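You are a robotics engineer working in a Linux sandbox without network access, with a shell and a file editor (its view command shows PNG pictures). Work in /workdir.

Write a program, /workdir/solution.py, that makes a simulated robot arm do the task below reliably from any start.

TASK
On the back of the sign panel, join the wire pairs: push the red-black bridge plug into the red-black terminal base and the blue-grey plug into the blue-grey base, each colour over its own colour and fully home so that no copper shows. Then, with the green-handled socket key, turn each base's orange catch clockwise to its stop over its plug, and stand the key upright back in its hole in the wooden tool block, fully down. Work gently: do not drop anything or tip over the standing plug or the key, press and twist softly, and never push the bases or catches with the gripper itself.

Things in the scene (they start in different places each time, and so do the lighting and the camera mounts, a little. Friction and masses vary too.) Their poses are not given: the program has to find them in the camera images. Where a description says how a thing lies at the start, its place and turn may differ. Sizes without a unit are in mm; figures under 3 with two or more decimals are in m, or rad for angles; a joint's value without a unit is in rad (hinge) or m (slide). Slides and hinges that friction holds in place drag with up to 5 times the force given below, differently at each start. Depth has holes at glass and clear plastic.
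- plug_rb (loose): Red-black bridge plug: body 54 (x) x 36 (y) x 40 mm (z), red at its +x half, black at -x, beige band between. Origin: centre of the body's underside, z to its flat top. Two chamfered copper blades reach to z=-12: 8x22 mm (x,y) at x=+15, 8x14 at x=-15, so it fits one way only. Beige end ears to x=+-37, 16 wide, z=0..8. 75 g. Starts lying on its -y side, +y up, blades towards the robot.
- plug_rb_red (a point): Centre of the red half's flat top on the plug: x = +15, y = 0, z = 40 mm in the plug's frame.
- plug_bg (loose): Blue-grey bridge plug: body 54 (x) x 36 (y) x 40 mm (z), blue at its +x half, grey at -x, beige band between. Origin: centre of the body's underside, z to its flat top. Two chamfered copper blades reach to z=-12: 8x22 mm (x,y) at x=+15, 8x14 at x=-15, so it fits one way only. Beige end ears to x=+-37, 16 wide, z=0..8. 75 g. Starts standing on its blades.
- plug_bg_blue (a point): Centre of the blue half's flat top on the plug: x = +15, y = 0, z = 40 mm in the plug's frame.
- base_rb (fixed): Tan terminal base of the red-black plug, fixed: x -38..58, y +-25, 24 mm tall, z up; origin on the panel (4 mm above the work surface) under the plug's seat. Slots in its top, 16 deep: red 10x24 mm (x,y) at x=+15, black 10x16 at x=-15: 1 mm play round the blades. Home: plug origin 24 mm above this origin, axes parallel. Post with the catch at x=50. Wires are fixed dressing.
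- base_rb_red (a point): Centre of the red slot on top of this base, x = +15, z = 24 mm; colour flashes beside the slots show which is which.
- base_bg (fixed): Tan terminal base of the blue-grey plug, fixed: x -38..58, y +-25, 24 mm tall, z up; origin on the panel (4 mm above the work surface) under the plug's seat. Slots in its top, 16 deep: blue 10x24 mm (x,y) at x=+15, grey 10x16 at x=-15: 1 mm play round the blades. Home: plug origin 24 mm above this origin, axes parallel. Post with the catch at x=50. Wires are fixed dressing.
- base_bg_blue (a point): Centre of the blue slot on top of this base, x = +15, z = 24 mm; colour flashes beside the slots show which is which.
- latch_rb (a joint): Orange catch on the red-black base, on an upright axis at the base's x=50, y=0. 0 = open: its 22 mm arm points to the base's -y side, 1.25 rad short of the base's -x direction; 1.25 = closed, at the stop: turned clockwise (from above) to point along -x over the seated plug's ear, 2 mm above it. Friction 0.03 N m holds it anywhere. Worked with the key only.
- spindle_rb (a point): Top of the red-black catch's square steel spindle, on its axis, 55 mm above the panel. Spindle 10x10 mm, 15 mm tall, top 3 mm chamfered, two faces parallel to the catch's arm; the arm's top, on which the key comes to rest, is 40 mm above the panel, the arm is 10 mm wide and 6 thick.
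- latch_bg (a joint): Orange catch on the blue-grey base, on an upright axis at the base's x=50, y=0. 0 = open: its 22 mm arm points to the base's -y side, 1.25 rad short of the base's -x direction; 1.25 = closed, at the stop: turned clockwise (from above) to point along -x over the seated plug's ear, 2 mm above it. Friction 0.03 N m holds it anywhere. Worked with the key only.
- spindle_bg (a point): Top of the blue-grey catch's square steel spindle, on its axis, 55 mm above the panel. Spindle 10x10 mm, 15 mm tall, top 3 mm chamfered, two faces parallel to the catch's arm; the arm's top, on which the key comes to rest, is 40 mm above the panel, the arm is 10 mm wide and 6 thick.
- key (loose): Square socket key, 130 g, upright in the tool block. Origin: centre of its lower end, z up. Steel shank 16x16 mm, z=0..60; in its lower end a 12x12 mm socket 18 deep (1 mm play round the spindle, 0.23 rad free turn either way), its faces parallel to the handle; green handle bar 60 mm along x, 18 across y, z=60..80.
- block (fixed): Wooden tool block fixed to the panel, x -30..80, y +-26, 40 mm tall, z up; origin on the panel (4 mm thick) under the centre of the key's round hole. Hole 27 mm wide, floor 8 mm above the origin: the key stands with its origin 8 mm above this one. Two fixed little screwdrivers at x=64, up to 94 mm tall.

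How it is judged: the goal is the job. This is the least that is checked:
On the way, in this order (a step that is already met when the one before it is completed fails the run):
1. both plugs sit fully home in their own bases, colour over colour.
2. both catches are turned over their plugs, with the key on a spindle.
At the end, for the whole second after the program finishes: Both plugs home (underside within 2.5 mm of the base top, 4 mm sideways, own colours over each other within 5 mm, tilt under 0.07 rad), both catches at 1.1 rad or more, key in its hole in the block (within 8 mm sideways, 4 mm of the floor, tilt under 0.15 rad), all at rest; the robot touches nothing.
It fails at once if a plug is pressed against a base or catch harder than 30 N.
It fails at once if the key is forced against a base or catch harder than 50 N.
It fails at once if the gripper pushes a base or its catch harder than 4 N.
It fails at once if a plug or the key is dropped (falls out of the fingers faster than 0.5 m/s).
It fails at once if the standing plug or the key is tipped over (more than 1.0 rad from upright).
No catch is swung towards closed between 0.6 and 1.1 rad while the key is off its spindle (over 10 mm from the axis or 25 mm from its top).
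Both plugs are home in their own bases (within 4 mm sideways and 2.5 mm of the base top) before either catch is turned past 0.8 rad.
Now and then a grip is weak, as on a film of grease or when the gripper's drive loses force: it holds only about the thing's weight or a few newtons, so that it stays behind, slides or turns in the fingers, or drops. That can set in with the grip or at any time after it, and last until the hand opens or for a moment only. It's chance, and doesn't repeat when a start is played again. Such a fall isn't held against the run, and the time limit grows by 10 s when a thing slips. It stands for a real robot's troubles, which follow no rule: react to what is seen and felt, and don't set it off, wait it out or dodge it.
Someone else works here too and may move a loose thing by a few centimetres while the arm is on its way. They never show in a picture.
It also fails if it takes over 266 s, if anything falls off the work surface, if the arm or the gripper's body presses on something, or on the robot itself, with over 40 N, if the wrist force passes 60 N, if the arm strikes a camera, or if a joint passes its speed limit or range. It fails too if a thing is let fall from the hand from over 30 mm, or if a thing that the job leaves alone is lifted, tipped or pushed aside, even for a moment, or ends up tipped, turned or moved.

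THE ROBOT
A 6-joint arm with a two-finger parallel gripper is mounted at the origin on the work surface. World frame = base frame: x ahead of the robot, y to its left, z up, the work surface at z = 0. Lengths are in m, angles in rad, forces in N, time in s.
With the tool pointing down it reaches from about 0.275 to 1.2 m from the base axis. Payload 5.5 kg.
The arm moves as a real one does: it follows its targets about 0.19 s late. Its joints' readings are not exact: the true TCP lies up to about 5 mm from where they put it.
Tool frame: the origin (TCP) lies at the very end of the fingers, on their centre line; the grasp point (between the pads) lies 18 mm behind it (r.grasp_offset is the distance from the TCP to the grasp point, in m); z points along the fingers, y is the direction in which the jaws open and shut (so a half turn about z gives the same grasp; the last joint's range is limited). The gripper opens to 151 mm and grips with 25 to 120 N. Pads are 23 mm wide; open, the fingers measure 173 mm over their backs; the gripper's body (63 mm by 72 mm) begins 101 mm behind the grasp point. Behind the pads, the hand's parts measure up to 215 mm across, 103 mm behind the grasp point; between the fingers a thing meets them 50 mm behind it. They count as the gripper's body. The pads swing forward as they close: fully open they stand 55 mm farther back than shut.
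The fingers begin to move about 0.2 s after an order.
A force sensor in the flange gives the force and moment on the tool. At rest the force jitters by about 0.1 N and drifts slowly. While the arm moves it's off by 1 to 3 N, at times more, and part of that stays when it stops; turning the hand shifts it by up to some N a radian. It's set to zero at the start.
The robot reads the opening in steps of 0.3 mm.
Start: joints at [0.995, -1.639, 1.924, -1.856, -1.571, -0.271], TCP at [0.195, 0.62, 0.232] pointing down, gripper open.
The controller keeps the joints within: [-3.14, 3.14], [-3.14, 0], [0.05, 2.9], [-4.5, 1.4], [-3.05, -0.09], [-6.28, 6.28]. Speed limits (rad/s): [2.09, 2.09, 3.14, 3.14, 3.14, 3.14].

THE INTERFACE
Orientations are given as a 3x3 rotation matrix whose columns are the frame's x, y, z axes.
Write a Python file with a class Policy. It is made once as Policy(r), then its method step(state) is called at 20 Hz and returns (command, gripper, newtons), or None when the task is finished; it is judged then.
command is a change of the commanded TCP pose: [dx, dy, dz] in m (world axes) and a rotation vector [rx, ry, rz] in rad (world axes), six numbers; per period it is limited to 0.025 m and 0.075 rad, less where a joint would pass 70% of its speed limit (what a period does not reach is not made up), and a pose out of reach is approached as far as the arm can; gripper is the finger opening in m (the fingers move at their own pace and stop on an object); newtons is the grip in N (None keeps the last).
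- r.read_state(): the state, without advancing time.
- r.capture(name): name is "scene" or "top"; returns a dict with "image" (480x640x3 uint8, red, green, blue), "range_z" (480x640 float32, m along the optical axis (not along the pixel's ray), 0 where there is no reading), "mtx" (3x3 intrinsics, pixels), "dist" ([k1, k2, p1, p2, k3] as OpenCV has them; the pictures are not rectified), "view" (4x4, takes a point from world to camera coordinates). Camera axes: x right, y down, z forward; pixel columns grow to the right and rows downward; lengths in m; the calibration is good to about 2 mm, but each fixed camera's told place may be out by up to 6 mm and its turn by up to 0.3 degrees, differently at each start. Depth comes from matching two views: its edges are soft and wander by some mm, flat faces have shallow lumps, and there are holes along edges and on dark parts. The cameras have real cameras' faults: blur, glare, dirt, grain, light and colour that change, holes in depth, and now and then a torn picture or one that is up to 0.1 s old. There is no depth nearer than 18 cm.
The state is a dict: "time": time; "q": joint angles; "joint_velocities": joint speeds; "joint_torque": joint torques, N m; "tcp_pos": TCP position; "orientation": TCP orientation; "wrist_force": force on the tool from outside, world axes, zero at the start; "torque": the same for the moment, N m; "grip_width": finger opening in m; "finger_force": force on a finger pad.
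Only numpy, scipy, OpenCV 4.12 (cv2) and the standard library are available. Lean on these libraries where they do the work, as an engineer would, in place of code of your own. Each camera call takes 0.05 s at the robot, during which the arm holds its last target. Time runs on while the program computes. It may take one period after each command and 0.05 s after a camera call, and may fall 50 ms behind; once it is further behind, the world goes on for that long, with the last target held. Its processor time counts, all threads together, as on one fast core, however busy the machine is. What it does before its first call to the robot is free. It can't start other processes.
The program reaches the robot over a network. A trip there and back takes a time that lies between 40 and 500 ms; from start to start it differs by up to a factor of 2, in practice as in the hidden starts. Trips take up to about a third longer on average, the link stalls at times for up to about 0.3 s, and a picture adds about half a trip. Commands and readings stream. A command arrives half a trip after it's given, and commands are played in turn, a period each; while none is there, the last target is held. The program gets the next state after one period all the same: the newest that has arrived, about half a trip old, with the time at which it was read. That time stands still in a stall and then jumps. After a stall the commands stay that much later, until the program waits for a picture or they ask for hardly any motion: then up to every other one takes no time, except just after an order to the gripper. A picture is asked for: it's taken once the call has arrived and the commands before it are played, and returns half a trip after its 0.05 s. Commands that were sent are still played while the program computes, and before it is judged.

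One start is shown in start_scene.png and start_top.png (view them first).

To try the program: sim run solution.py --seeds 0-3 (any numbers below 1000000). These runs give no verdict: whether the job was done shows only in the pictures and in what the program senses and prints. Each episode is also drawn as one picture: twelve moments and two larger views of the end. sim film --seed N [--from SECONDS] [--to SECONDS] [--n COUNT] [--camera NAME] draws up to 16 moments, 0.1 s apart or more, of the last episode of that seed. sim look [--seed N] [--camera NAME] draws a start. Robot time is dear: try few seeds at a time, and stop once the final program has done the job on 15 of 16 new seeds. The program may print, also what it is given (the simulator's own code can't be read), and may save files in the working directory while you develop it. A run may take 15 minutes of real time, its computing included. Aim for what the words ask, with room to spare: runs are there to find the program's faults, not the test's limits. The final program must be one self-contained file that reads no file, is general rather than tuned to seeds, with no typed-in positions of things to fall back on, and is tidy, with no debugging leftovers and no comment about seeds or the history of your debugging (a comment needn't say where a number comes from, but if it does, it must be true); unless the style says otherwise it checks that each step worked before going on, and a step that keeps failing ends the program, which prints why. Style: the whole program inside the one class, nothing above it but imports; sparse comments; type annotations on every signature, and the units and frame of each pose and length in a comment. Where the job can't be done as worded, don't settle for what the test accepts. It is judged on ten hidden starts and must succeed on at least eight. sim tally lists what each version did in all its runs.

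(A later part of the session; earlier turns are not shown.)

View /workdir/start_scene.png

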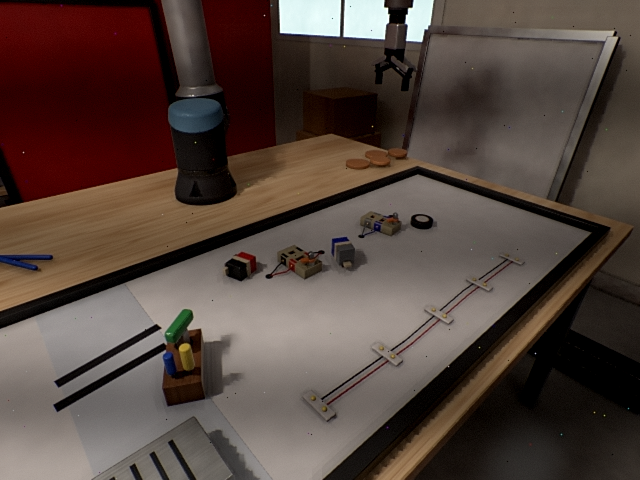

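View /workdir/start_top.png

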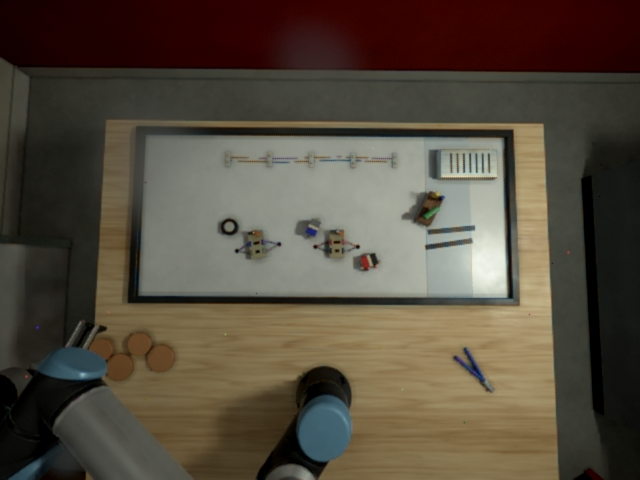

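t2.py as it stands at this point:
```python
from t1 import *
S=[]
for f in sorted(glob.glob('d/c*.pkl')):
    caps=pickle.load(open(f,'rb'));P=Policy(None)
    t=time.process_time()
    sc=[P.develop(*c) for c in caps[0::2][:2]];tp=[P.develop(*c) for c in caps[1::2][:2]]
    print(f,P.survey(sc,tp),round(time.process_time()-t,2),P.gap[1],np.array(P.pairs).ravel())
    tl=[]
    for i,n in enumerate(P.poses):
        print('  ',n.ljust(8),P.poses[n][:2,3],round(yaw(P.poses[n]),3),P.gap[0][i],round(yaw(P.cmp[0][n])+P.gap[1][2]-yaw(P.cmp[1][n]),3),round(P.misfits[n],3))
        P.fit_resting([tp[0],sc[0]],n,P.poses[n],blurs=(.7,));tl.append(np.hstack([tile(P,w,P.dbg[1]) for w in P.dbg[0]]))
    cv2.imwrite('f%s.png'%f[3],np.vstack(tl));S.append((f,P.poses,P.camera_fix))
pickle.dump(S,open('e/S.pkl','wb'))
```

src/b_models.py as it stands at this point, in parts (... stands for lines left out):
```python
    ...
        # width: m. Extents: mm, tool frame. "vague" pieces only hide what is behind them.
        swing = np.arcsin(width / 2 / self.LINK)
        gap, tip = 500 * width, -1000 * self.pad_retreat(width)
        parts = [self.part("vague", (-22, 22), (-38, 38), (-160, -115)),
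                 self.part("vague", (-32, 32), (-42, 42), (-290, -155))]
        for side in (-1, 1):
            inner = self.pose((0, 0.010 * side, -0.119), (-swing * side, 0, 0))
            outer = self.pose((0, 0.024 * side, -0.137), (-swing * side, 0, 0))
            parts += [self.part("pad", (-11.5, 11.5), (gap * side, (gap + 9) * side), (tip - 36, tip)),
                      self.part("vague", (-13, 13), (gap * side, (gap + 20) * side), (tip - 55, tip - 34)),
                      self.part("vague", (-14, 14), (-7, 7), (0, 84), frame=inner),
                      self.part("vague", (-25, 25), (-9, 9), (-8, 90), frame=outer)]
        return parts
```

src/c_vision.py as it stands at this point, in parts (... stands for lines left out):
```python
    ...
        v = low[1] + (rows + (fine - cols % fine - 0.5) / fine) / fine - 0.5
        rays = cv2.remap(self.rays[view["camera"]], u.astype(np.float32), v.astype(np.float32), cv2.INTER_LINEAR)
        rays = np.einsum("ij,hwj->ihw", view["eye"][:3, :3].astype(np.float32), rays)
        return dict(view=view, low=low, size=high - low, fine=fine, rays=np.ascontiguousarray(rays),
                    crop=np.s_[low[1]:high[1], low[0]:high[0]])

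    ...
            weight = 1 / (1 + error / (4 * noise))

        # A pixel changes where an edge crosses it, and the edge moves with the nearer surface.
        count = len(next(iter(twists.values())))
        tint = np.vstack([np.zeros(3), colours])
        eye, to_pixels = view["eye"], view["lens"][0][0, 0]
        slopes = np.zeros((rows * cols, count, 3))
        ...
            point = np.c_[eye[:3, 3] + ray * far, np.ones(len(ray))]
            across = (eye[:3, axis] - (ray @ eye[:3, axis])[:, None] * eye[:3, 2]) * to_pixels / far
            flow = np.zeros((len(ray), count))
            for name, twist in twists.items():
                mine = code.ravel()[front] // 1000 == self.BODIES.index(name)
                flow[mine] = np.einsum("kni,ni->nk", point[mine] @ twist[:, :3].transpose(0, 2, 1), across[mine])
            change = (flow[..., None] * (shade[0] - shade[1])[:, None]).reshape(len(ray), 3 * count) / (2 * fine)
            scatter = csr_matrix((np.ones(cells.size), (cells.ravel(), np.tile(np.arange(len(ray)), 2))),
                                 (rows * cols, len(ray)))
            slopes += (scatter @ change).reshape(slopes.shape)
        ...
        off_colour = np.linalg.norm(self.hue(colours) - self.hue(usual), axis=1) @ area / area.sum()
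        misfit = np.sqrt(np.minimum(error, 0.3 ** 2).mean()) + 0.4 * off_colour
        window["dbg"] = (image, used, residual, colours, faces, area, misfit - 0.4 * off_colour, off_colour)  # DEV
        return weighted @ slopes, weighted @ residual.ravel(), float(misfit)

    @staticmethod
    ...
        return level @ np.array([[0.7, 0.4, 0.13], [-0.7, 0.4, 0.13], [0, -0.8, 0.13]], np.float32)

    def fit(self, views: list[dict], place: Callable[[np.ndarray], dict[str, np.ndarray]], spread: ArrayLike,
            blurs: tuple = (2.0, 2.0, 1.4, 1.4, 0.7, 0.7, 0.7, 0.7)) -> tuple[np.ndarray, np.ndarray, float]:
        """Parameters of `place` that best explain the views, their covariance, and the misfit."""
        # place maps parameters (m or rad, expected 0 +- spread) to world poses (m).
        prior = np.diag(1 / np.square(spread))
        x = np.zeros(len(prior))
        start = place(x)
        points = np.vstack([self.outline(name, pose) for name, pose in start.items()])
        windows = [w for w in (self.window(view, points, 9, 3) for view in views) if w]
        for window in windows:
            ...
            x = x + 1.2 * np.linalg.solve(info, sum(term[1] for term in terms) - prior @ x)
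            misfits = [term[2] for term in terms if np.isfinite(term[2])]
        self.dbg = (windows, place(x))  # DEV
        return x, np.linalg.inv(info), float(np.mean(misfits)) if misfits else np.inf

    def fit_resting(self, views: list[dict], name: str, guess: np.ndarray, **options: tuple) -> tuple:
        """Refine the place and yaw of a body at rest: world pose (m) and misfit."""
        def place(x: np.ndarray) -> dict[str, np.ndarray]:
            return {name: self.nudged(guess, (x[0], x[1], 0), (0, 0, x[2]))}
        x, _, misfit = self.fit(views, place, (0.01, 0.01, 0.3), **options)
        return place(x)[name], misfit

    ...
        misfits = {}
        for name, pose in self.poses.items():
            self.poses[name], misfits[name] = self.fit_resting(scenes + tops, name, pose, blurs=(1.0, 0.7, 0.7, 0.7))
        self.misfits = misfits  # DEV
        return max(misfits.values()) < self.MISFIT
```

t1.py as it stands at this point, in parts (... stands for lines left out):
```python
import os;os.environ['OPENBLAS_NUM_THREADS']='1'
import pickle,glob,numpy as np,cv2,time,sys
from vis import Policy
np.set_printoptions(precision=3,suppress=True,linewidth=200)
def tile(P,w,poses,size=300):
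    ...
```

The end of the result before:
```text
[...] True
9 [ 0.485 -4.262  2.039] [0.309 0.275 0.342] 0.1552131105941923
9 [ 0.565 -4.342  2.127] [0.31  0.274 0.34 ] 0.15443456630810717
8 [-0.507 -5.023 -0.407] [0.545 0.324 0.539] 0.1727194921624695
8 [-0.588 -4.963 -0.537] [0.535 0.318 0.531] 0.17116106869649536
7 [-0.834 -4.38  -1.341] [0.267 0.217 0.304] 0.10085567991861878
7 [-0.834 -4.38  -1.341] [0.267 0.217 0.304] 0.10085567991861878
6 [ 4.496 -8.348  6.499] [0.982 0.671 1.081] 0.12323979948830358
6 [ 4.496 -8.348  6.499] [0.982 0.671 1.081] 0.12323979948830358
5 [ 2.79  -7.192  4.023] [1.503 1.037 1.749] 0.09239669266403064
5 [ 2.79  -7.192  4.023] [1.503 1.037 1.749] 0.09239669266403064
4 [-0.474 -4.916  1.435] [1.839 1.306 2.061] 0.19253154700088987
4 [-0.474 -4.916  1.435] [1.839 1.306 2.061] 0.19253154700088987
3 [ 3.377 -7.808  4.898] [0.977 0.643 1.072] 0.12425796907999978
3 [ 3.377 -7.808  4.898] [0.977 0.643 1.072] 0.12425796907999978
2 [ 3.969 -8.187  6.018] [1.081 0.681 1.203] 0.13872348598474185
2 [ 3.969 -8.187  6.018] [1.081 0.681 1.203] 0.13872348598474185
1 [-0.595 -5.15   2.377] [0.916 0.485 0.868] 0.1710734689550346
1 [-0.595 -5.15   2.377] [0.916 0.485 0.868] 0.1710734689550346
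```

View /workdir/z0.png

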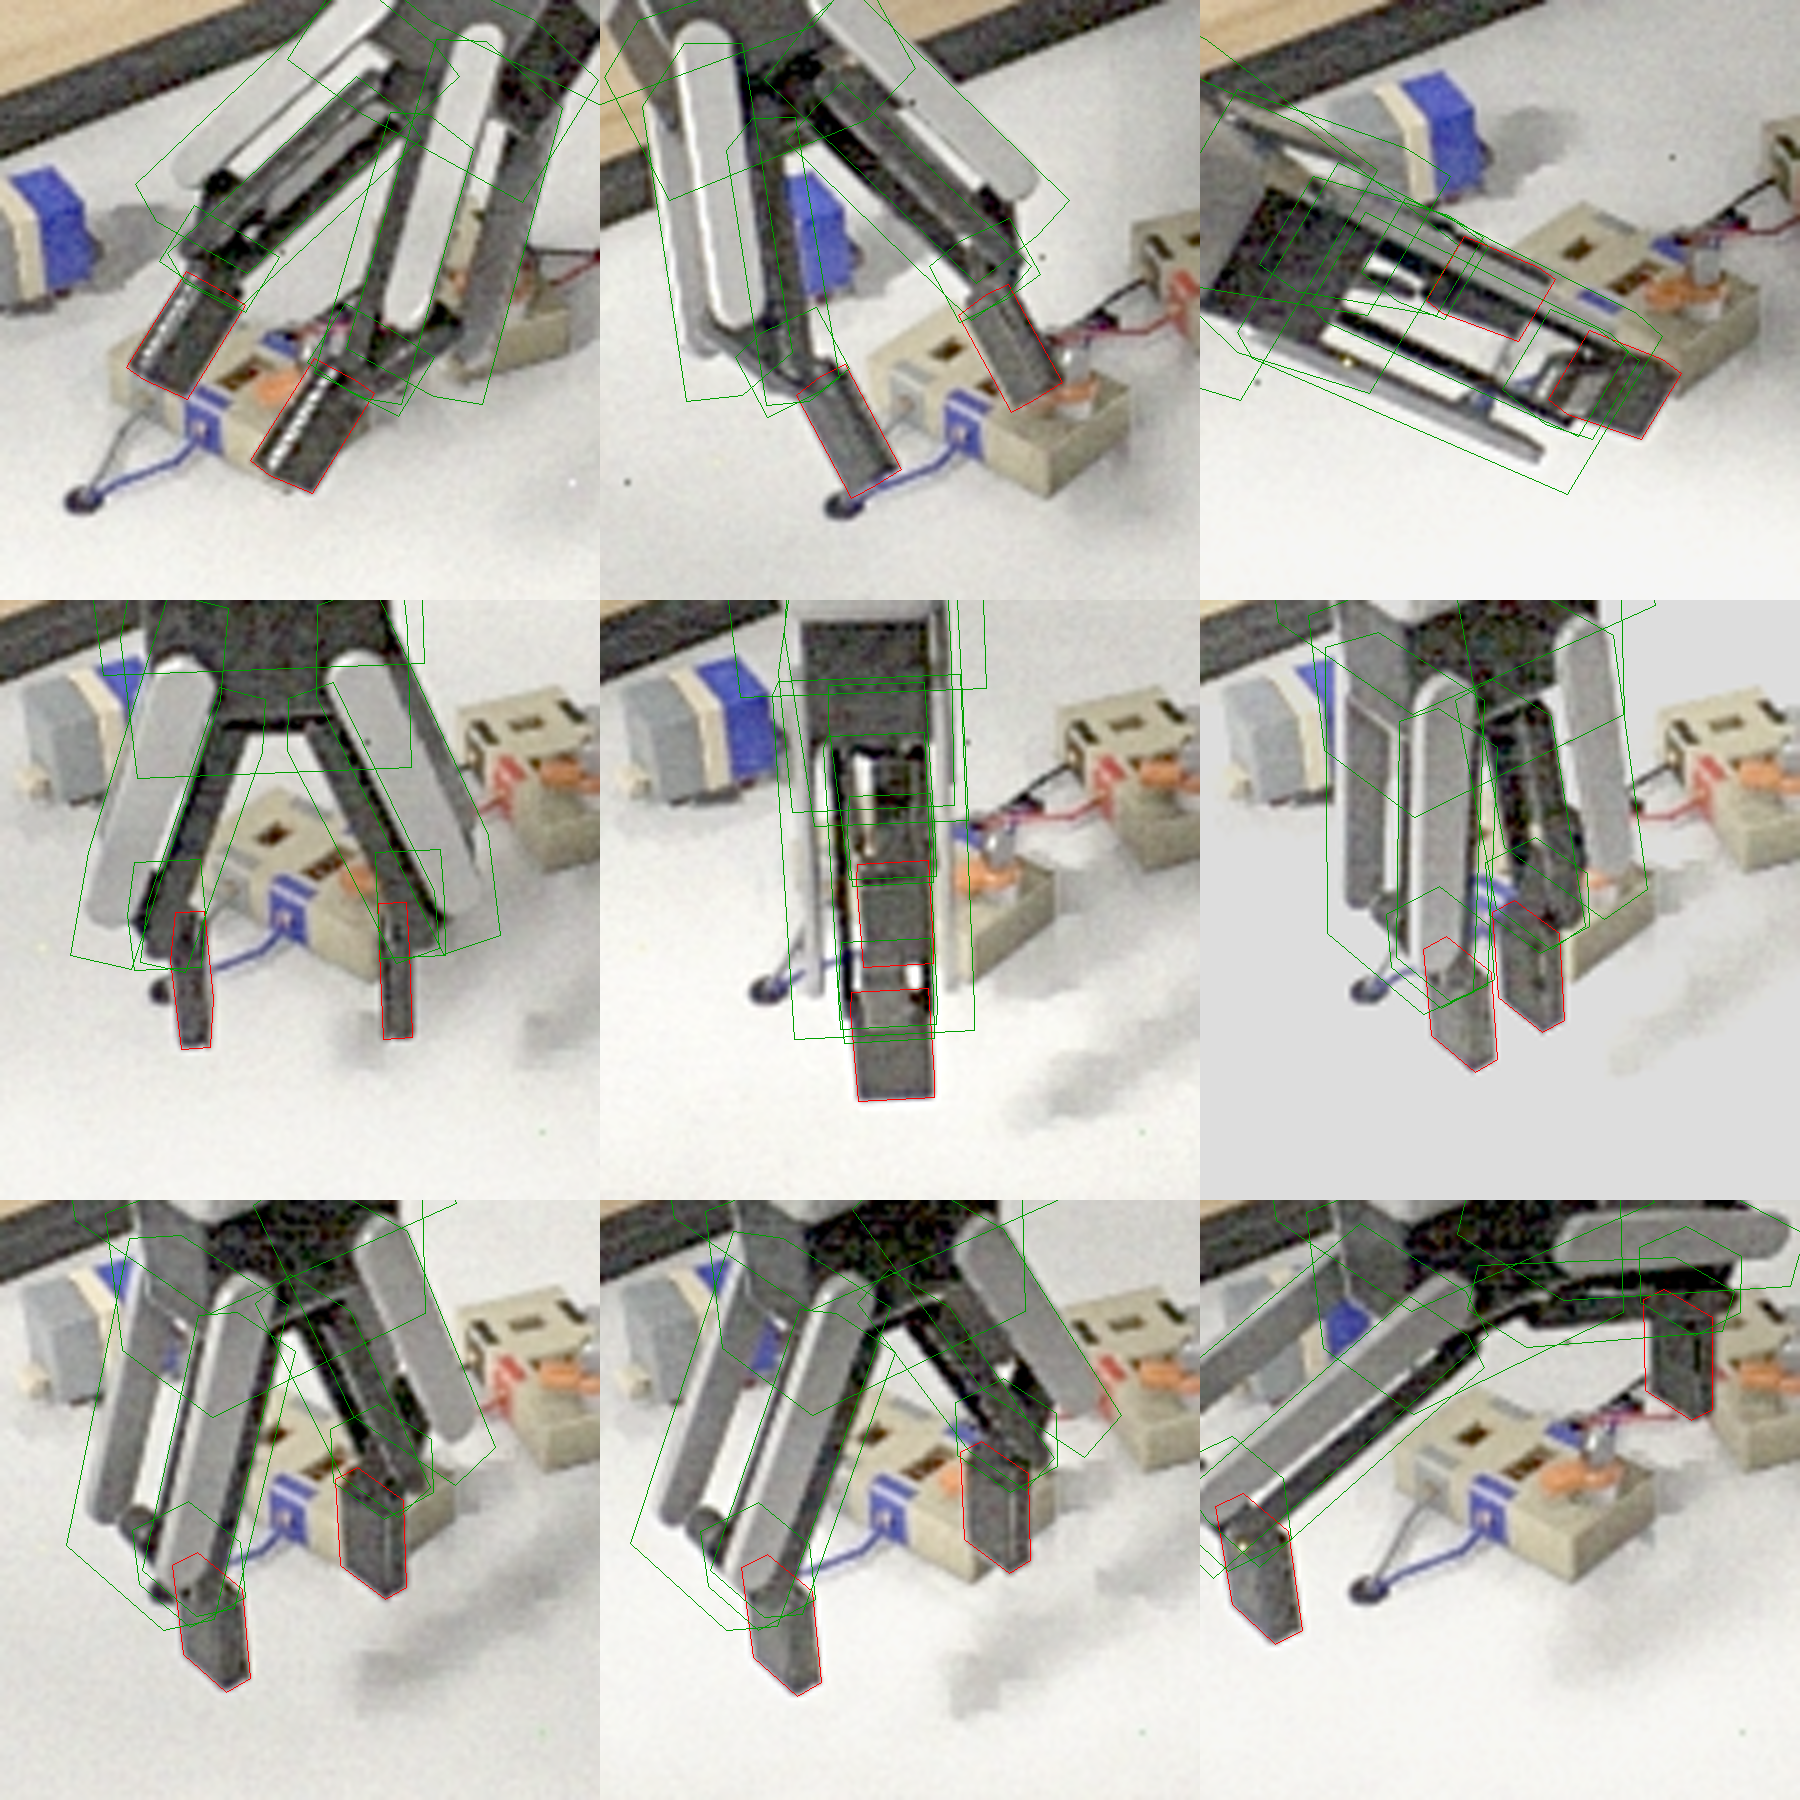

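```bash
cd /workdir; python3 - <<'E'
s=open('src/b_models.py').read()
s=s.replace("(-160, -115)","(-165, -124)").replace("(-290, -155)","(-290, -160)").replace("0.010 * side, -0.119","0.011 * side, -0.124").replace("0.024 * side, -0.137","0.024 * side, -0.143").replace("(-7, 7), (0, 84)","(-6, 6), (0, 87)").replace("(-9, 9), (-8, 90)","(-8, 8), (-8, 88)").replace("(-25, 25), (-8","(-24, 24), (-8")
s=s.replace("(gap * side, (gap + 20) * side), (tip - 55, tip - 34)","(gap * side, (gap + 19) * side), (tip - 55, tip - 36)")
open('src/b_models.py','w').write(s)
s=open('src/c_vision.py').read()
# per-view nuisance shift
s=s.replace('''        count = len(next(iter(twists.values())))
''','''        count = len(next(iter(twists.values()))) + 3
''').replace('''            for name, twist in twists.items():
                mine = code.ravel()[front] // 1000 == self.BODIES.index(name)
                flow[mine] = np.einsum("kni,ni->nk", point[mine] @ twist[:, :3].transpose(0, 2, 1), across[mine])
''','''            for name, twist in twists.items():
                mine = code.ravel()[front] // 1000 == self.BODIES.index(name)
                flow[mine, 3:] = np.einsum("kni,ni->nk", point[mine] @ twist[:, :3].transpose(0, 2, 1), across[mine])
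                flow[mine, :3] = across[mine]
''').replace('''        return weighted @ slopes, weighted @ residual.ravel(), float(misfit)''','''        # Each camera may see the whole group a little displaced, and says nothing of its distance.
        sight = window["middle"] - eye[:3, 3]
        trust = (np.eye(3) - 0.9999 * np.outer(sight, sight) / (sight @ sight)) / self.CAMERA_BIAS[view["camera"]] ** 2
        info, pull = weighted @ slopes, weighted @ residual.ravel()
        share = info[3:, :3] @ np.linalg.inv(info[:3, :3] + trust)
        return info[3:, 3:] - share @ info[:3, 3:], pull[3:] - share @ pull[:3], float(misfit)''')
s=s.replace("return dict(view=view, low=low,","return dict(view=view, middle=points.mean(0), low=low,")
s=s.replace('''        prior = np.diag(1 / np.square(spread))
''','''        prior = np.diag(1 / np.square(spread))
        if pinned is not None:
            prior += np.outer(pinned, pinned)
''').replace('''0.7, 0.7, 0.7, 0.7)) -> tuple[np.ndarray, np.ndarray, float]:''','''0.7, 0.7, 0.7, 0.7),
            pinned: np.ndarray | None = None) -> tuple[np.ndarray, float]:''').replace("return x, np.linalg.inv(info), float","return x, float").replace("x, _, misfit = self.fit","x, misfit = self.fit").replace("best explain the views, their covariance, and the misfit","best explain the views, and the misfit")
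s=s.replace("(m or rad, expected 0 +- spread) to world poses (m).","(m or rad, expected 0 +- spread) to world poses (m);\n        # pinned @ parameters is expected to be 0 +- 1.")
s=s.replace('''        self.misfits = misfits  # DEV
''','''        self.misfits = misfits  # DEV
        self.note_clutter(top)
''')
s+='''    def note_clutter(self, view: dict) -> None:
        """Keep the points (m, world frame) of whatever stands on the panel besides the known bodies."""
        height = cv2.medianBlur(np.where(view["depth"] > 0, view["points"][..., 2], 0).astype(np.float32), 5)
        points = view["points"][(height > 0.015) & (view["depth"] > 0)][::2]
        points = points[(points[:, 2] < 0.12) & (np.hypot(points[:, 0], points[:, 1]) > 0.2)]
        known = np.vstack([self.surface(name, pose) for name, pose in self.poses.items()])
        self.clutter = points[KDTree(known[:, :2]).query(points[:, :2])[0] > 0.02] + (0, 0, 0.003)

    def surface(self, name: str, pose: np.ndarray) -> np.ndarray:
        # Points (m, world frame) about 6 mm apart throughout a body.
        clouds = []
        for part in self.models[name]:
            origin = part["corners"][0]
            sides = part["corners"][[4, 2, 1]] - origin
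            steps = [np.linspace(0, 1, int(length / 0.006) + 2) for length in np.linalg.norm(sides, axis=1)]
            clouds.append(origin + np.stack(np.meshgrid(*steps), -1).reshape(-1, 3) @ sides)
        return self.carry(pose, np.vstack(clouds))

'''
open('src/c_vision.py','w').write(s)
E
cat > src/a_head.py <<'E'
import itertools
from collections.abc import Callable, Generator
from typing import Any

import cv2
import numpy as np
from numpy.typing import ArrayLike
from scipy import fft
from scipy.optimize import least_squares
from scipy.sparse import csr_matrix
from scipy.spatial import KDTree
from scipy.spatial.transform import Rotation


class Policy:
    """Seats the two bridge plugs, turns their catches with the key and puts the key back.

    Poses are 4x4 matrices in m. The "world frame" is the base frame as the cameras see it; the
    "arm frame" is the base frame as the joints report it. They differ by `offset`, a few mm that
    are measured by looking at the pads. Actions are generators that yield once per period, and
    raise RuntimeError when their check fails.
    """

    PANEL_Z = 0.004  # m, world frame
    WORKSPACE = ((0.27, 0.80), (-0.52, 0.52))  # m, world x and y of the part of the panel that is searched
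    CATCH_TRAVEL = 1.25  # rad
    SOCKET_PLAY = 0.23  # rad
    LINK = 0.080  # m, length of the links on which the pads swing
    WRIST = 0.42  # m, from the TCP back to the wrist's centre along the tool's z
    PERIOD = 0.05  # s
    GRIP = 60.0  # N
    LEAD = 0.0006  # m by which the target may run ahead of the arm where contact is expected
    BODIES = ("", "hand", "base_rb", "base_bg", "block", "plug_rb", "plug_bg", "key")
    COLOURS = dict(rb=("red", "black"), bg=("blue", "grey"))
    # Red, green, blue as a share of the panel's.
    PAINTS = dict(panel=(1, 1, 1), vague=(0.3, 0.3, 0.3), pad=(0.2, 0.2, 0.2), red=(0.75, 0.22, 0.2),
                  black=(0.19, 0.19, 0.18), blue=(0.2, 0.21, 0.65), grey=(0.5, 0.53, 0.55),
                  beige=(0.95, 0.88, 0.72), copper=(0.4, 0.2, 0.12), tan=(0.74, 0.7, 0.54),
                  brass=(0.8, 0.62, 0.35), slot=(0.2, 0.15, 0.1), steel=(0.45, 0.45, 0.45),
                  orange=(0.95, 0.45, 0.2), wood=(0.58, 0.39, 0.26), yellow=(0.92, 0.82, 0.35),
                  sky=(0.28, 0.36, 0.7), green=(0.3, 0.6, 0.33))
    VAGUE = list(PAINTS).index("vague")
    LENS_BLUR = dict(scene=0.35, top=0.9)  # pixels
    CAMERA_BIAS = dict(scene=0.0002, top=0.0012)  # m, across the line of sight
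    HEIGHT_WEIGHT = 10.0  # per m, against colour
    MISFIT = 0.24  # a drawing that differs more from the picture is not believed

    def __init__(self, r: Any) -> None:
        cv2.setNumThreads(1)
        self.r = r
        self.palette = np.array(list(self.PAINTS.values()), np.float32)
        self.models = dict(block=self.block_model(), key=self.key_model())
        for pair, colours in self.COLOURS.items():
            self.models["plug_" + pair] = self.plug_model(*colours)
            self.models["base_" + pair] = self.base_model(*colours, 0)
        self.rays = {}
        self.camera_fix = dict(scene=np.eye(4), top=np.eye(4))  # m, world frame
        self.poses = {}  # m, world frame
        self.clutter = np.zeros((0, 3))  # m, world frame
        self.offset = np.zeros(3)  # m, world frame minus arm frame
        self.target = None  # commanded TCP pose: m, arm frame
        self.opening = 0.1  # m
        self.held = None
        self.in_hand = np.eye(4)  # pose of the held body: m, tool frame
        self.held_width = 0.0  # m
        self.lost = set()
        self.state = {}
        self.script = self.job()

    def step(self, state: dict) -> tuple[np.ndarray, float, float] | None:
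        # Command: m and rad, world axes; opening: m; grip: N.
        self.state = state
        if self.target is None:
            self.target = self.sent = self.tcp()
        try:
            next(self.script)
        except StopIteration:
            return None
        except RuntimeError as trouble:
            print(f"Giving up at {state['time']:.0f} s: {trouble}")
            return None
        command = np.r_[self.target[:3, 3] - self.sent[:3, 3], self.turn_between(self.sent, self.target)]
        self.sent = self.target
        return command, self.opening, self.GRIP

E
cat > src/d_motion.py <<'E'
    # ---------------------------------------------------------------- motion

    def tcp(self) -> np.ndarray:
        # Measured TCP pose: m, arm frame.
        out = np.eye(4)
        out[:3, :3], out[:3, 3] = self.state["orientation"], self.state["tcp_pos"]
        return out

    def hand(self) -> np.ndarray:
        # Commanded TCP pose: m, world frame.
        return self.nudged(self.target, self.offset)

    def tick(self, count: int = 1) -> Generator:
        for _ in range(count):
            yield
            if self.held and self.state["grip_width"] < self.held_width - 0.006:
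                name, self.held = self.held, None
                self.poses[name] = self.nudged(self.tcp(), self.offset) @ self.in_hand
                self.lost.add(name)
                raise RuntimeError(f"{name} slipped out of the fingers")

    def settle(self) -> Generator:
        """Wait for the arm to arrive; if it comes to rest elsewhere, that is where its target is."""
        began, marks = self.state["time"], []
        while True:
            yield from self.tick()
            now, pose = self.state["time"], self.tcp()
            if (np.linalg.norm(pose[:3, 3] - self.target[:3, 3]) < 0.00025
                    and np.linalg.norm(self.turn_between(pose, self.target)) < 0.002):
                return
            marks.append(pose)
            if now > began + 1.5 and len(marks) > 12 and np.abs(pose - marks[-12]).max() < 0.0002 or now > began + 4:
                self.target = self.sent = pose
                return

    def swivel(self, start: np.ndarray, end: np.ndarray) -> tuple[np.ndarray, float]:
        # The turn between two tool poses as a swing of the tool's axis (rad, parent axes) and a twist (rad).
        axis = np.cross(start[:3, 2], end[:3, 2])
        swing = axis / (np.linalg.norm(axis) + 1e-12) * np.arctan2(np.linalg.norm(axis), start[:3, 2] @ end[:3, 2])
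        rest = self.nudged(start, turn=swing)[:3, :3].T @ end[:3, :3]
        return swing, float(np.arctan2(rest[1, 0], rest[0, 0]))

    def glide(self, goal: np.ndarray, height: float = 0.0, speed: float = 0.45) -> Generator:
        """Move the TCP to a world pose (m), crossing no lower than `height` (m, world z); speed: m/s."""
        start = self.hand()
        swing, twist = self.swivel(start, goal)
        way = goal[:3, 3] - start[:3, 3]
        rise = max(height, start[2, 3], goal[2, 3]) - start[2, 3]
        shifts = np.array([[0, 0, rise], [way[0], way[1], 0], [0, 0, way[2] - rise]])
        lengths = np.linalg.norm(shifts, axis=1)
        lengths[1] = max(lengths[1], np.linalg.norm(way * (1, 1, 0) - self.WRIST * (goal - start)[:3, 2]))
        times = np.maximum(1.5 * lengths / speed, np.sqrt(6 * lengths / 1.2))
        times[1] = max(times[1], 1.5 * np.hypot(np.linalg.norm(swing), twist) / 1.35)
        overlap = 0.15 * np.minimum(times[[0, 2]], times[1])
        begins = np.cumsum([0, times[0] - overlap[0], times[1] - overlap[1]])
        for t in self.PERIOD * np.arange(1, (begins + times).max() / self.PERIOD + 1.001):
            done = np.clip((t - begins) / (times + 1e-9), 0, 1)
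            done = done * done * (3 - 2 * done)
            self.target = (self.nudged(start, done @ shifts - self.offset, done[1] * swing)
                           @ self.pose(rotvec=(0, 0, done[1] * twist)))
            yield from self.tick()

    def move(self, goal: np.ndarray, height: float = 0.0, speed: float = 0.45) -> Generator:
        # goal: TCP pose, m, world frame; height: m, world z; speed: m/s.
        for _ in range(3):
            yield from self.glide(goal, height, speed)
            yield from self.settle()
            if np.abs(self.hand() - goal).max() < 0.001:
                return
            height = 0.0
        raise RuntimeError("the arm does not reach its goal")

    def obstacles(self, but: str | None) -> np.ndarray:
        # Points: m, world frame.
        return np.vstack([self.clutter] + [self.surface(name, pose) for name, pose in self.poses.items()
                                           if name not in (but, "hand")])

    def travel(self, goal: np.ndarray) -> Generator:
        """Move the TCP to a world pose (m) over the top of whatever lies on the way."""
        start, points = self.hand(), self.obstacles(self.held)
        way, spots = (goal - start)[:2, 3], points[:, :2] - start[:2, 3]
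        along = np.clip(spots @ way / (way @ way + 1e-9), 0, 1)
        near = np.linalg.norm(spots - along[:, None] * way, axis=1) < 0.085
        load = np.array([[0.012, 0, 0], [-0.012, 0, 0]])
        if self.held:
            load = np.vstack([load, self.outline(self.held, self.in_hand)])
        swing, twist = self.swivel(start, goal)
        hang = max(-(load @ (self.pose(rotvec=k * swing) @ start @ self.pose(rotvec=(0, 0, k * twist)))[2, :3]).min()
                   for k in np.linspace(0, 1, 5))
        yield from self.move(goal, points[near, 2].max(initial=0.02) + hang + 0.016)

    def lift(self, height: float, speed: float = 0.12) -> Generator:
        # height: m along world z; speed: m/s.
        yield from self.glide(self.nudged(self.hand(), (0, 0, height)), speed=speed)

    def fingers(self, opening: float) -> Generator:
        """Order an opening (m) and wait until the fingers reach it or stop on something."""
        self.opening = opening
        began, widths = self.state["time"], []
        while abs(self.state["grip_width"] - opening) > 0.0007:
            yield from self.tick()
            widths.append((self.state["time"], self.state["grip_width"]))
            now = widths[-1][0]
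            recent = [width for time, width in widths if time > now - 0.22]
            stopped = len(set(widths[-4:])) == 4 and np.ptp(recent) < 0.0004
            if stopped and (abs(widths[-1][1] - widths[0][1]) > 0.002 or now > began + 1.5) or now > began + 4:
                return

    def tare(self) -> Generator:
        forces = []
        for _ in range(4):
            yield from self.tick()
            forces.append(self.state["wrist_force"])
        self.zero = np.mean(forces, 0)

    def force(self) -> np.ndarray:
        # N, world axes, since the last tare.
        return self.state["wrist_force"] - self.zero

    def give_way(self) -> np.ndarray:
        # One period's sideways step (m, world axes) along the force felt.
        push = self.force() * (1, 1, 0)
        size = np.linalg.norm(push) + 1e-9
        return push / size * min(max(size - 0.8, 0) * 4e-6, 8e-5)

    def lower(self, depth: float, free: tuple[float, float] = (0, 0)) -> Generator:
        """Feel the way down by at most `depth` (m) until something stops the hand; returns the way made (m).

        The target never runs far ahead of the arm, which bounds the force whatever the link's delay.
        Only between the `free` depths (m), where nothing can be met, is the pace higher.
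        """
        top, pressed = self.target[2, 3], []
        while True:
            sunk, made = top - self.target[2, 3], top - self.state["tcp_pos"][2]
            push = self.force()[2]
            if free[0] < made and sunk < free[1] and np.linalg.norm(self.force()) < 3:
                sink = min(0.001, free[1] - sunk)
            elif push > 3:
                sink = (10 - push) * 2.5e-6
            else:
                sink = np.clip(made + self.LEAD - sunk, 0, 0.00012)
            self.target = self.nudged(self.target, self.give_way() - (0, 0, sink))
            yield from self.tick()
            pressed = pressed + [(self.state["time"], made)] if push > 5 else []
            earlier = [level for time, level in pressed if time < self.state["time"] - 0.8]
            if made > depth or earlier and made - earlier[-1] < 0.00008:
                return made

    def relax(self, periods: int, rest: float = 0.0) -> Generator:
        """Yield to the force felt, leaving `rest` (N) of downward pressure."""
        for _ in range(periods):
            ease = np.clip((self.force()[2] - rest) * 3e-6, 0, 8e-5)
            self.target = self.nudged(self.target, self.give_way() + (0, 0, ease))
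            yield from self.tick()

    def twist(self) -> Generator:
        """Turn the held key clockwise until its torque rises at the stop; returns the angle (rad)."""
        tip = self.in_hand[:3, 3]
        start, sent, torques = self.target, 0.0, []
        expected = self.CATCH_TRAVEL + self.SOCKET_PLAY
        while True:
            made = -self.turn_between(start, self.tcp())[2]
            torque = self.state["torque"][2]
            torques.append((made, torque))
            sliding = [t for angle, t in torques if made - 0.25 < angle < made - 0.03]
            if made > expected - 0.25 and np.mean([t for _, t in torques[-2:]]) > np.median(sliding) + 0.04:
                break
            if made > expected + 0.2:
                break
            step = np.clip(0.08 * (expected - 0.07 - sent), 0.002, 0.004 + 0.1 * sent).clip(0, 0.02)
            sent += step
            self.float_turn(-step, tip)
            yield from self.tick()
        back = sent - made + self.SOCKET_PLAY - 0.02
        for _ in range(12):
            self.float_turn(back / 12, tip)
            yield from self.tick()
        return made

    def float_turn(self, angle: float, tip: np.ndarray) -> None:
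        """Turn about the upright through `tip` (m, tool frame) by `angle` (rad), following sideways pushes."""
        pivot = self.carry(self.target, tip)
        drift = (self.carry(self.tcp(), tip) - pivot) * (1, 1, 0)
        self.target = self.nudged(self.target, 0.5 * drift, (0, 0, angle), pivot)

E
cat > src/e_task.py <<'E'
    # ---------------------------------------------------------------- grasps

    def grasps(self, name: str) -> list[tuple[np.ndarray, float, float]]:
        # TCP pose (m, body frame), width (m) and penalty of each way to hold a body.
        # Rows: jaw axis, the hand's lean towards the body's +y (rad), finger tips' y and z (mm), width (mm), penalty.
        if name == "key":
            rows = [(1, 0, 0, 60, 18, 0), (0, 0.79, 2, 65, 60, 3), (0, 1.57, -5, 70, 60, 3)]
        else:
            rows = [(1, 0, 0, 17, 36, 0), (0, 0, 0, 21, 54, 2), (0, 0.79, -4, 23, 54, 2), (0, 0.62, -3, 22, 54, 2.5),
                    (0, 0.96, -5, 24, 54, 2.5), (0, 1.57, -8, 25, 54, 3), (0, 2.15, 0, 26, 54, 3)]
        out = []
        for axis, lean, y, z, width, penalty in rows:
            for side, flip in itertools.product((1, -1) if lean else (1,), (1, -1)):
                forward = np.array([0, -side * np.sin(lean), -np.cos(lean)])
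                jaw = flip * np.eye(3)[axis]
                pose = self.pose(np.array([0, side * y, z]) / 1000 + forward * self.pad_retreat(width / 1000))
                pose[:3, :3] = np.c_[np.cross(jaw, forward), jaw, forward]
                out.append((pose, width / 1000, penalty))
        return out

    def clearance(self, hand: np.ndarray, width: float, points: np.ndarray) -> float:
        """Least distance (m) from the hand, at a world pose (m) and opening (m), to the points (m, world)."""
        wrist = hand[:3, 3] - self.WRIST * hand[:3, 2]
        if hand[2, 2] > -0.5 or np.hypot(*wrist[:2]) < 0.32 or np.linalg.norm(wrist - self.scene_eye) < 0.3:
            return -1.0
        local = self.carry(np.linalg.inv(hand), points[np.abs(points - hand[:3, 3]).max(1) < 0.2])
        return min((np.abs(local @ part["normals"].T - part["middles"]) - part["widths"]).max(1).min(initial=1)
                   for part in self.hand_model(width))

    def plan(self, name: str, goals: list[np.ndarray], limit: float = 9.0) -> tuple | None:
        """The best grasp that suits both the body's pose and one of its goals (m, world frame).

        Returns the grasp (m, body frame), its width (m), the opening to come with (m) and the goal.
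        """
        points, best, choice = self.obstacles(name), np.inf, None
        for grasp, width, penalty in self.grasps(name):
            hand = self.poses[name] @ grasp
            if penalty > limit or hand[2, 2] > -0.5:
                continue
            room, play = max((min(self.clearance(hand, width + 2 * play, points), 0.8 * play), play)
                             for play in (0.013, 0.009, 0.006))
            first = self.swivel(self.hand(), hand)[1]
            for goal in goals if room > 0.002 else []:
                second = self.swivel(hand, goal @ grasp)[1]
                wound = abs(self.state["q"][5] + first + second)
                cost = penalty + 0.3 * (abs(first) + abs(second)) + 0.15 * wound + 9 * (wound > 4.5) - 400 * room
                if cost - 4 < best:
                    space = self.clearance(goal @ grasp, width + 0.005, points)
                    cost -= 400 * min(space, 0.01)
                    if space > 0.001 and cost < best:
                        best, choice = cost, (grasp, width, width + 2 * play, goal)
        return choice

    # ---------------------------------------------------------------- looking

    def look(self, cameras: tuple[str, ...] = ("scene",)) -> list[dict]:
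        """Take pictures, and note where the hand and its load should be in them."""
        views = [self.photo(camera) for camera in cameras]
        self.models["hand"] = self.hand_model(self.state["grip_width"])
        self.poses["hand"] = self.hand()
        if self.held:
            self.poses[self.held] = self.hand() @ self.in_hand
        return views

    def sight_pads(self, views: list[dict]) -> None:
        """Measure the offset between the arm frame and the world frame here."""
        hand = self.hand()
        starts = [np.zeros(3)] + ([] if self.sighted else list(self.square(np.zeros(3), 0.005)))
        fits = [(start, *self.fit(views, lambda x, start=start: dict(hand=self.nudged(hand, start + x)),
                                  (0.005, 0.005, 0.0006))) for start in starts]
        start, x, misfit = min(fits, key=lambda item: item[2])
        self.say("pads", (start + x) * 1000, misfit)  # DEV
        if misfit < self.MISFIT:
            self.offset = self.offset + start + x
            self.poses["hand"], self.sighted = self.hand(), True

    def sight_load(self, views: list[dict], height_error: float) -> None:
        """Measure where the held body is, and how it sits in the hand.

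        One camera can't tell distance, so unless the body has slipped its height is taken as known
        to `height_error` (m).
        """
        name, hand = self.held, self.hand()
        pads = np.array([0, 0, -0.012])

        def seated(x: np.ndarray) -> np.ndarray:
            return self.nudged(self.in_hand, (x[3], 0, x[4]), (0, x[5], 0), pads)

        def place(x: np.ndarray) -> dict[str, np.ndarray]:
            return {"hand": self.nudged(hand, x[:3]), name: self.nudged(hand, x[:3]) @ seated(x)}
        spread = (0.004, 0.004, 0.0015, 0.005, 0.005, 0.2)
        x, misfit = self.fit(views, place, spread)
        self.say("load free", x * 1000, misfit)  # DEV
        if misfit > self.MISFIT:
            raise RuntimeError(f"{name} is not in the hand as it was gripped")
        if np.hypot(x[3], x[4]) < 0.005 and abs(x[5]) < 0.08:
            rises = np.array([place(1e-4 * unit)[name][2, 3] - place(0 * unit)[name][2, 3] for unit in np.eye(6)]) / 1e-4
            x, misfit = self.fit(views, place, spread[:5] + (0.02,), pinned=rises / height_error)
            self.say("load pin ", x * 1000, misfit)  # DEV
        self.offset, self.in_hand = self.offset + x[:3], seated(x)

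    def still_there(self, name: str, views: list[dict]) -> bool:
        """Check that a loose body lies where it was last seen; if not, follow it."""
        old = self.poses[name]
        pose, misfit = self.fit_resting(views, name, old)
        self.say("check", name, (pose - old)[:3, 3] * 1000, self.turn_between(old, pose), misfit)  # DEV
        if name != "key":
            found = self.search(views[0], self.spun(name, old), self.square(old[:3, 3], 0.07))
            other, other_misfit = self.best_fit(views, name, found, 2)
            self.say("other", name, (other - old)[:3, 3] * 1000, self.turn_between(old, other), other_misfit)  # DEV
            if other_misfit < misfit - 0.01:
                pose, misfit = other, other_misfit
        if misfit > self.MISFIT:
            self.lost.add(name)
            raise RuntimeError(f"{name} is not where it was")
        if np.linalg.norm((pose - old)[:3, 3]) < 0.003 and np.linalg.norm(self.turn_between(old, pose)) < 0.08:
            return True
        self.poses[name] = pose
        return False

    # ---------------------------------------------------------------- handling

    def pick(self, name: str, goals: list[np.ndarray], limit: float = 9.0) -> Generator:
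        """Grip and raise a body so that it can go to one of the goals (m, world frame); returns that goal."""
        for _ in range(4):
            choice = self.plan(name, goals, limit)
            if choice is None:
                return None
            grasp, width, self.opening, goal = choice
            hand = self.poses[name] @ grasp
            top = self.outline(name, self.poses[name])[:, 2].max()
            yield from self.travel(self.nudged(hand, (0, 0, top + 0.022 - hand[2, 3])))
            yield from self.fingers(self.opening)
            views = self.look()
            self.sight_pads(views)
            if self.still_there(name, views):
                break
        else:
            raise RuntimeError(f"{name} keeps moving")
        yield from self.move(hand, speed=0.08)
        yield from self.tare()
        yield from self.fingers(0.0)
        self.say("gripped", self.state["grip_width"], self.state["finger_force"], self.force())  # DEV
        if abs(self.state["grip_width"] - width) > 0.004:
            self.lost.add(name)
            raise RuntimeError(f"the fingers missed {name}")
        self.held, self.held_width, self.in_hand = name, self.state["grip_width"], np.linalg.inv(grasp)
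        self.pick_lean = hand[:3, 2]
        yield from self.relax(10 if np.linalg.norm(self.force()[:2]) > 4 else 1, 5.0)
        yield from self.lift(0.04)
        return goal

    def aim(self, goal: np.ndarray, heights: tuple[float, ...], height_error: float = 0.0004) -> Generator:
        """Bring the held body, by sight, to each of the heights (m) above a world pose (m) in turn."""
        for index, height in enumerate(heights):
            hand = self.nudged(goal, (0, 0, height)) @ np.linalg.inv(self.in_hand)
            yield from self.move(hand, speed=0.06) if index else self.travel(hand)
            leaning = hand[2, 2] > -0.9
            views = self.look(("scene", "top") if leaning else ("scene",))
            self.sight_load(views, 0.002 if leaning and not index else height_error)

    def insert(self, goal: np.ndarray, depth: float, free: tuple[float, float] = (0, 0)) -> Generator:
        """Lower the held body into a seat at a world pose (m) whose mouth lies `depth` (m) higher.

        free: depths (m) below the mouth between which nothing can be met.
        """
        gap = 0.0025
        yield from self.aim(goal, (depth + 0.024, depth + 0.006))
        for attempt in range(5):
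            dither = 0.002 * (attempt > 1) * np.array([np.cos(2.1 * attempt), np.sin(2.1 * attempt), 0])
            yield from self.move(self.nudged(goal, dither + (0, 0, depth + gap)) @ np.linalg.inv(self.in_hand),
                                 speed=0.03)
            yield from self.tare()
            before = self.target  # DEV
            made = yield from self.lower(gap + depth + 0.004, (gap + free[0], gap + free[1]))
            self.say("lowered", (made - gap - depth) * 1000, (self.target - before)[:2, 3] * 1000, self.force())  # DEV
            yield from self.relax(8, 2.0)
            if abs(made - gap - depth) < 0.004:
                self.offset[2] += made - gap - depth
                return
            # Stopped on the rim, which tells the true height; the next look is the better for it.
            if made < gap + 0.003:
                self.offset[2] += made - gap
            yield from self.lift(max(made - gap, 0) + 0.004, 0.02)
            yield from self.settle()
            self.sight_load(self.look(), 0.0003)
        raise RuntimeError(f"{self.held} does not go in")

    def release(self, pose: np.ndarray) -> Generator:
        # pose: where the held body now rests; m, world frame.
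        name, self.held = self.held, None
        self.poses[name] = pose
        room = self.clearance(self.hand(), self.held_width + 0.016, self.obstacles(name))
        yield from self.fingers(self.held_width + (0.016 if room > 0.005 else 0.005))
        yield from self.lift(0.06)

    # ---------------------------------------------------------------- the job

    def is_home(self, name: str, home: np.ndarray) -> bool:
        """Check by sight that a body sits fully down at a world pose (m)."""
        def place(x: np.ndarray) -> dict[str, np.ndarray]:
            return {name: self.nudged(home, x[:3], x[3:])}
        x, misfit = self.fit(self.look(), place, (0.0007, 0.0007, 0.006, 0.05, 0.05, 0.05))
        self.say("home", name, x * 1000, misfit)  # DEV
        return misfit < self.MISFIT and abs(x[2]) < 0.002 and np.hypot(x[3], x[4]) < 0.07

    def seat_plug(self, pair: str) -> Generator:
        name, home = "plug_" + pair, self.poses["base_" + pair] @ self.pose((0, 0, 0.024))
        if (yield from self.pick(name, [home])) is None:
            raise RuntimeError(f"no way to grip {name}")
        yield from self.insert(home, 0.012)
        yield from self.release(home)
        yield from self.settle()
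        if not self.is_home(name, home):
            self.lost.add(name)
            raise RuntimeError(f"{name} is not home")

    def key_goals(self, seat: np.ndarray, count: int) -> list[np.ndarray]:
        # The key's world pose (m) in a seat at each of `count` yaws.
        return [drawing["key"] for drawing in self.spun("key", seat, count)]

    def nearest_goal(self, goals: list[np.ndarray], extra: float = 0.0) -> np.ndarray:
        # The world pose (m) for the held body that the wrist reaches best, with `extra` rad still to turn.
        def cost(goal: np.ndarray) -> float:
            twist = self.swivel(self.hand(), goal @ np.linalg.inv(self.in_hand))[1]
            return abs(twist) + 0.3 * abs(self.state["q"][5] + twist + extra)
        return min(goals, key=cost)

    def catch_angle(self, pair: str, views: list[dict]) -> float:
        """The catch's angle (rad from open) that best explains the pictures."""
        name, misfits = "base_" + pair, {}
        for angle in np.linspace(0, self.CATCH_TRAVEL, 11):
            self.models[name] = self.base_model(*self.COLOURS[pair], angle)
            misfits[angle] = self.fit_resting(views, name, self.poses[name], blurs=(0.7,))[1]
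        self.say("catch", np.array(list(misfits.values())))  # DEV
        angle = min(misfits, key=misfits.get)
        self.models[name] = self.base_model(*self.COLOURS[pair], angle)
        return angle

    def close_catch(self, pair: str) -> Generator:
        seat = self.poses["base_" + pair] @ self.pose((0.05, 0, 0.04), (0, 0, self.CATCH_TRAVEL))
        goals = self.key_goals(seat, 4)
        if not self.held:
            yield from self.pick("key", goals, 0)
        yield from self.insert(self.nearest_goal(goals, 1.5), 0.015, (0.005, 0.012))
        yield from self.lift(0.001, 0.01)
        yield from self.settle()
        angle = yield from self.twist()
        self.say("turned", angle)  # DEV
        yield from self.settle()
        yield from self.lift(0.045, 0.08)
        yield from self.settle()
        self.catch_angle(pair, self.look())

    def return_key(self) -> Generator:
        home = self.nearest_goal(self.key_goals(self.poses["block"] @ self.pose((0, 0, 0.008)), 12))
        yield from self.insert(home, 0.032, (0.003, 0.029))
        yield from self.release(home)
        yield from self.settle()
        self.is_home("key", home)

    def job(self) -> Generator:
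        for _ in range(3):
            pictures = [self.photo(camera) for camera in ("scene", "top") * 2]
            if self.survey(pictures[::2], pictures[1::2]):
                break
        else:
            raise RuntimeError("can't make out the things on the panel")
        self.scene_eye, self.sighted = pictures[0]["eye"][:3, 3], False
        self.say("survey", self.misfits, {n: p[:2, 3].round(3).tolist() for n, p in self.poses.items()})  # DEV
        yield
        for pair in ("bg", "rb"):
            yield from self.seat_plug(pair)
        for pair in ("bg", "rb"):
            yield from self.close_catch(pair)
        yield from self.return_key()
        self.say("done")  # DEV
E
cat > src/z_dev.py <<'E'

    def say(self, *a):
        np.set_printoptions(precision=3, suppress=True, linewidth=200)
        a = [round(float(x), 3) if isinstance(x, (float, np.floating)) else {k: round(v, 3) if isinstance(v, float) else v for k, v in x.items()} if isinstance(x, dict) else x for x in a]
        print("%.1f" % self.state.get("time", 0), *a)


_Base = Policy
class Policy(_Base):
    def __init__(self, r):
        super().__init__(r); self.log = []; self.shots = []
    def photo(self, camera):
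        raw = self.r.capture(camera)
        self.shots.append(dict(camera=camera, raw=raw, state=self.state, target=self.target, offset=self.offset.copy(), held=self.held, in_hand=self.in_hand, poses=dict(self.poses), fix=dict(self.camera_fix)))
        return self.develop(camera, raw)
    def dump(self):
        import pickle, os
        d = self.shots[0]['raw']['view']
        f = '/workdir/e/r_%d.pkl' % (abs(d[:3, 3]).sum() * 1e5 % 1e5)
        pickle.dump((self.log, self.shots), open(f, 'wb')); print(f)
    def step(self, state):
        try:
            out = super().step(state)
        except Exception:
            import traceback; print(traceback.format_exc()); out = None
        g, names = self.script, []
        while g is not None: names.append(g.__name__); g = g.gi_yieldfrom
        self.log.append(dict(state, target=self.target, what='/'.join(n for n in names[1:] if n != 'tick'), zero=getattr(self, 'zero', 0)))
        if out is None: self.dump()
        return out
E
cat > mk.sh <<'E'
cd /workdir
cat src/a_head.py src/b_models.py src/c_vision.py src/d_motion.py src/e_task.py src/z_dev.py > dev.py
cat src/a_head.py src/b_models.py src/c_vision.py src/d_motion.py src/e_task.py | grep -v '# DEV$' > solution.py
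E
sh mk.sh; sed -i 's/from vis import Policy/from dev import Policy/' t1.py; python3 t2.py | head -14; sim run dev.py --seeds 1
```

```text
d/c0_871.pkl True 5.01 [-0.002 -0.003  0.002] [0.358 0.299]
   key      [0.451 0.342] -0.271 [0.993 0.706] -0.02 0.17
   block    [0.452 0.341] -0.479 [-0.776  0.204] 0.002 0.158
   plug_bg  [ 0.44  -0.135] 1.38 [-0.464 -0.374] 0.033 0.151
   plug_rb  [0.563 0.239] 1.887 [-0.132  0.557] 0.015 0.143
   base_rb  [0.566 0.005] -0.338 [ 0.112 -0.894] 0.003 0.158
   base_bg  [ 0.556 -0.117] 0.155 [ 0.47 -0.29] 0.002 0.143
d/c1_870.pkl True 4.91 [ 0.008 -0.007 -0.003] [0.342 0.274]
   key      [ 0.435 -0.393] 2.987 [ 0.425 -1.83 ] -0.034 0.202
   block    [ 0.437 -0.393] 0.238 [ 0.    -0.244] 0.015 0.209
   plug_bg  [0.455 0.182] 1.305 [0.828 0.717] 0.012 0.132
   plug_rb  [ 0.451 -0.229] 1.336 [-2.994 -0.133] 0.013 0.15
   base_rb  [ 0.652 -0.06 ] 0.315 [-0.547 -0.19 ] -0.001 0.135
   base_bg  [0.613 0.092] -0.063 [-0.132  1.215] 0.001 0.142
seed 1: ran (64.88 s, 4.12 s of it while the program computed)
  peaks (forces smoothed over 0.04 s; joint_speed as a share of its limit): {'wrist_N': 12.49, 'joint_speed': 0.48}
  printed:
    0.0 survey {'key': 0.202, 'block': 0.209, 'plug_bg': 0.132, 'plug_rb': 0.15, 'base_rb': 0.135, 'base_bg': 0.142} {'key': [0.435, -0.393], 'block': [0.437, -0.393], 'plug_bg': [0.455, 0.182], 'plug_rb': [0.451, -0.229], 'base_rb': [0.652, -0.06], 'base_bg': [0.613, 0.092]}
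    7.4 pads [-0.721 -5.906  0.118] 0.136
    7.4 check plug_bg [-0.344  0.185  0.   ] [0.    0.    0.001] 0.135
    7.4 other plug_bg [-0.347  0.188  0.   ] [0.    0.    0.001] 0.135
    10.7 gripped 0.034 59.822 [-1.825  0.06   6.845]
    14.1 load free [-0.44  -0.132 -0.135 -0.802 -0.346  4.606] 0.155
    14.1 load pin  [-0.608  0.087 -0.236 -0.779 -0.249  5.651] 0.155
    15.7 load free [ 0.018  0.068 -0.142 -0.142 -0.008 -6.4  ] 0.176
    15.7 load pin  [ 0.277 -0.299  0.067 -0.171  0.094 -3.   ] 0.175
    29.0 lowered -0.878 [-0.054 -0.235] [-2.885 -0.633 10.367]
    31.3 home plug_bg [ -0.123  -0.065   1.07   13.046   1.85  -16.716] 0.157
    34.3 pads [-0.799  4.022  0.068] 0.132
    34.3 check plug_rb [0.017 0.118 0.   ] [ 0.     0.    -0.003] 0.162
    34.3 other plug_rb [0.017 0.118 0.   ] [ 0.    -0.    -0.003] 0.162
    37.4 gripped 0.052 63.018 [2.016 0.111 6.626]
    41.5 load free [-1.51   0.155  1.342 -1.91   1.604 10.768] 0.134
    41.5 load pin  [-1.32  -0.051  1.516 -1.866  1.597  6.434] 0.133
    43.6 load free [ 0.143 -0.077  0.264  0.073  0.517 -9.23 ] 0.144
    43.6 load pin  [ 0.216 -0.169  0.299  0.02   0.441 -4.4  ] 0.144
    57.2 lowered 0.837 [-0.201  0.102] [-2.824  1.004  8.076]
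    59.5 home plug_rb [  0.231   0.247   0.481  15.044 -11.076   2.687] 0.17
    63.0 pads [ 4.359  1.815 -0.09 ] 0.174
    63.0 check key [-0.612  0.152  0.   ] [0.    0.    0.004] 0.258
    Giving up at 63 s: key is not where it was
    /workdir/e/r_72172.pkl
seed 1 drawn, picture: /workdir/pics/film_10_1.png
1 run
```

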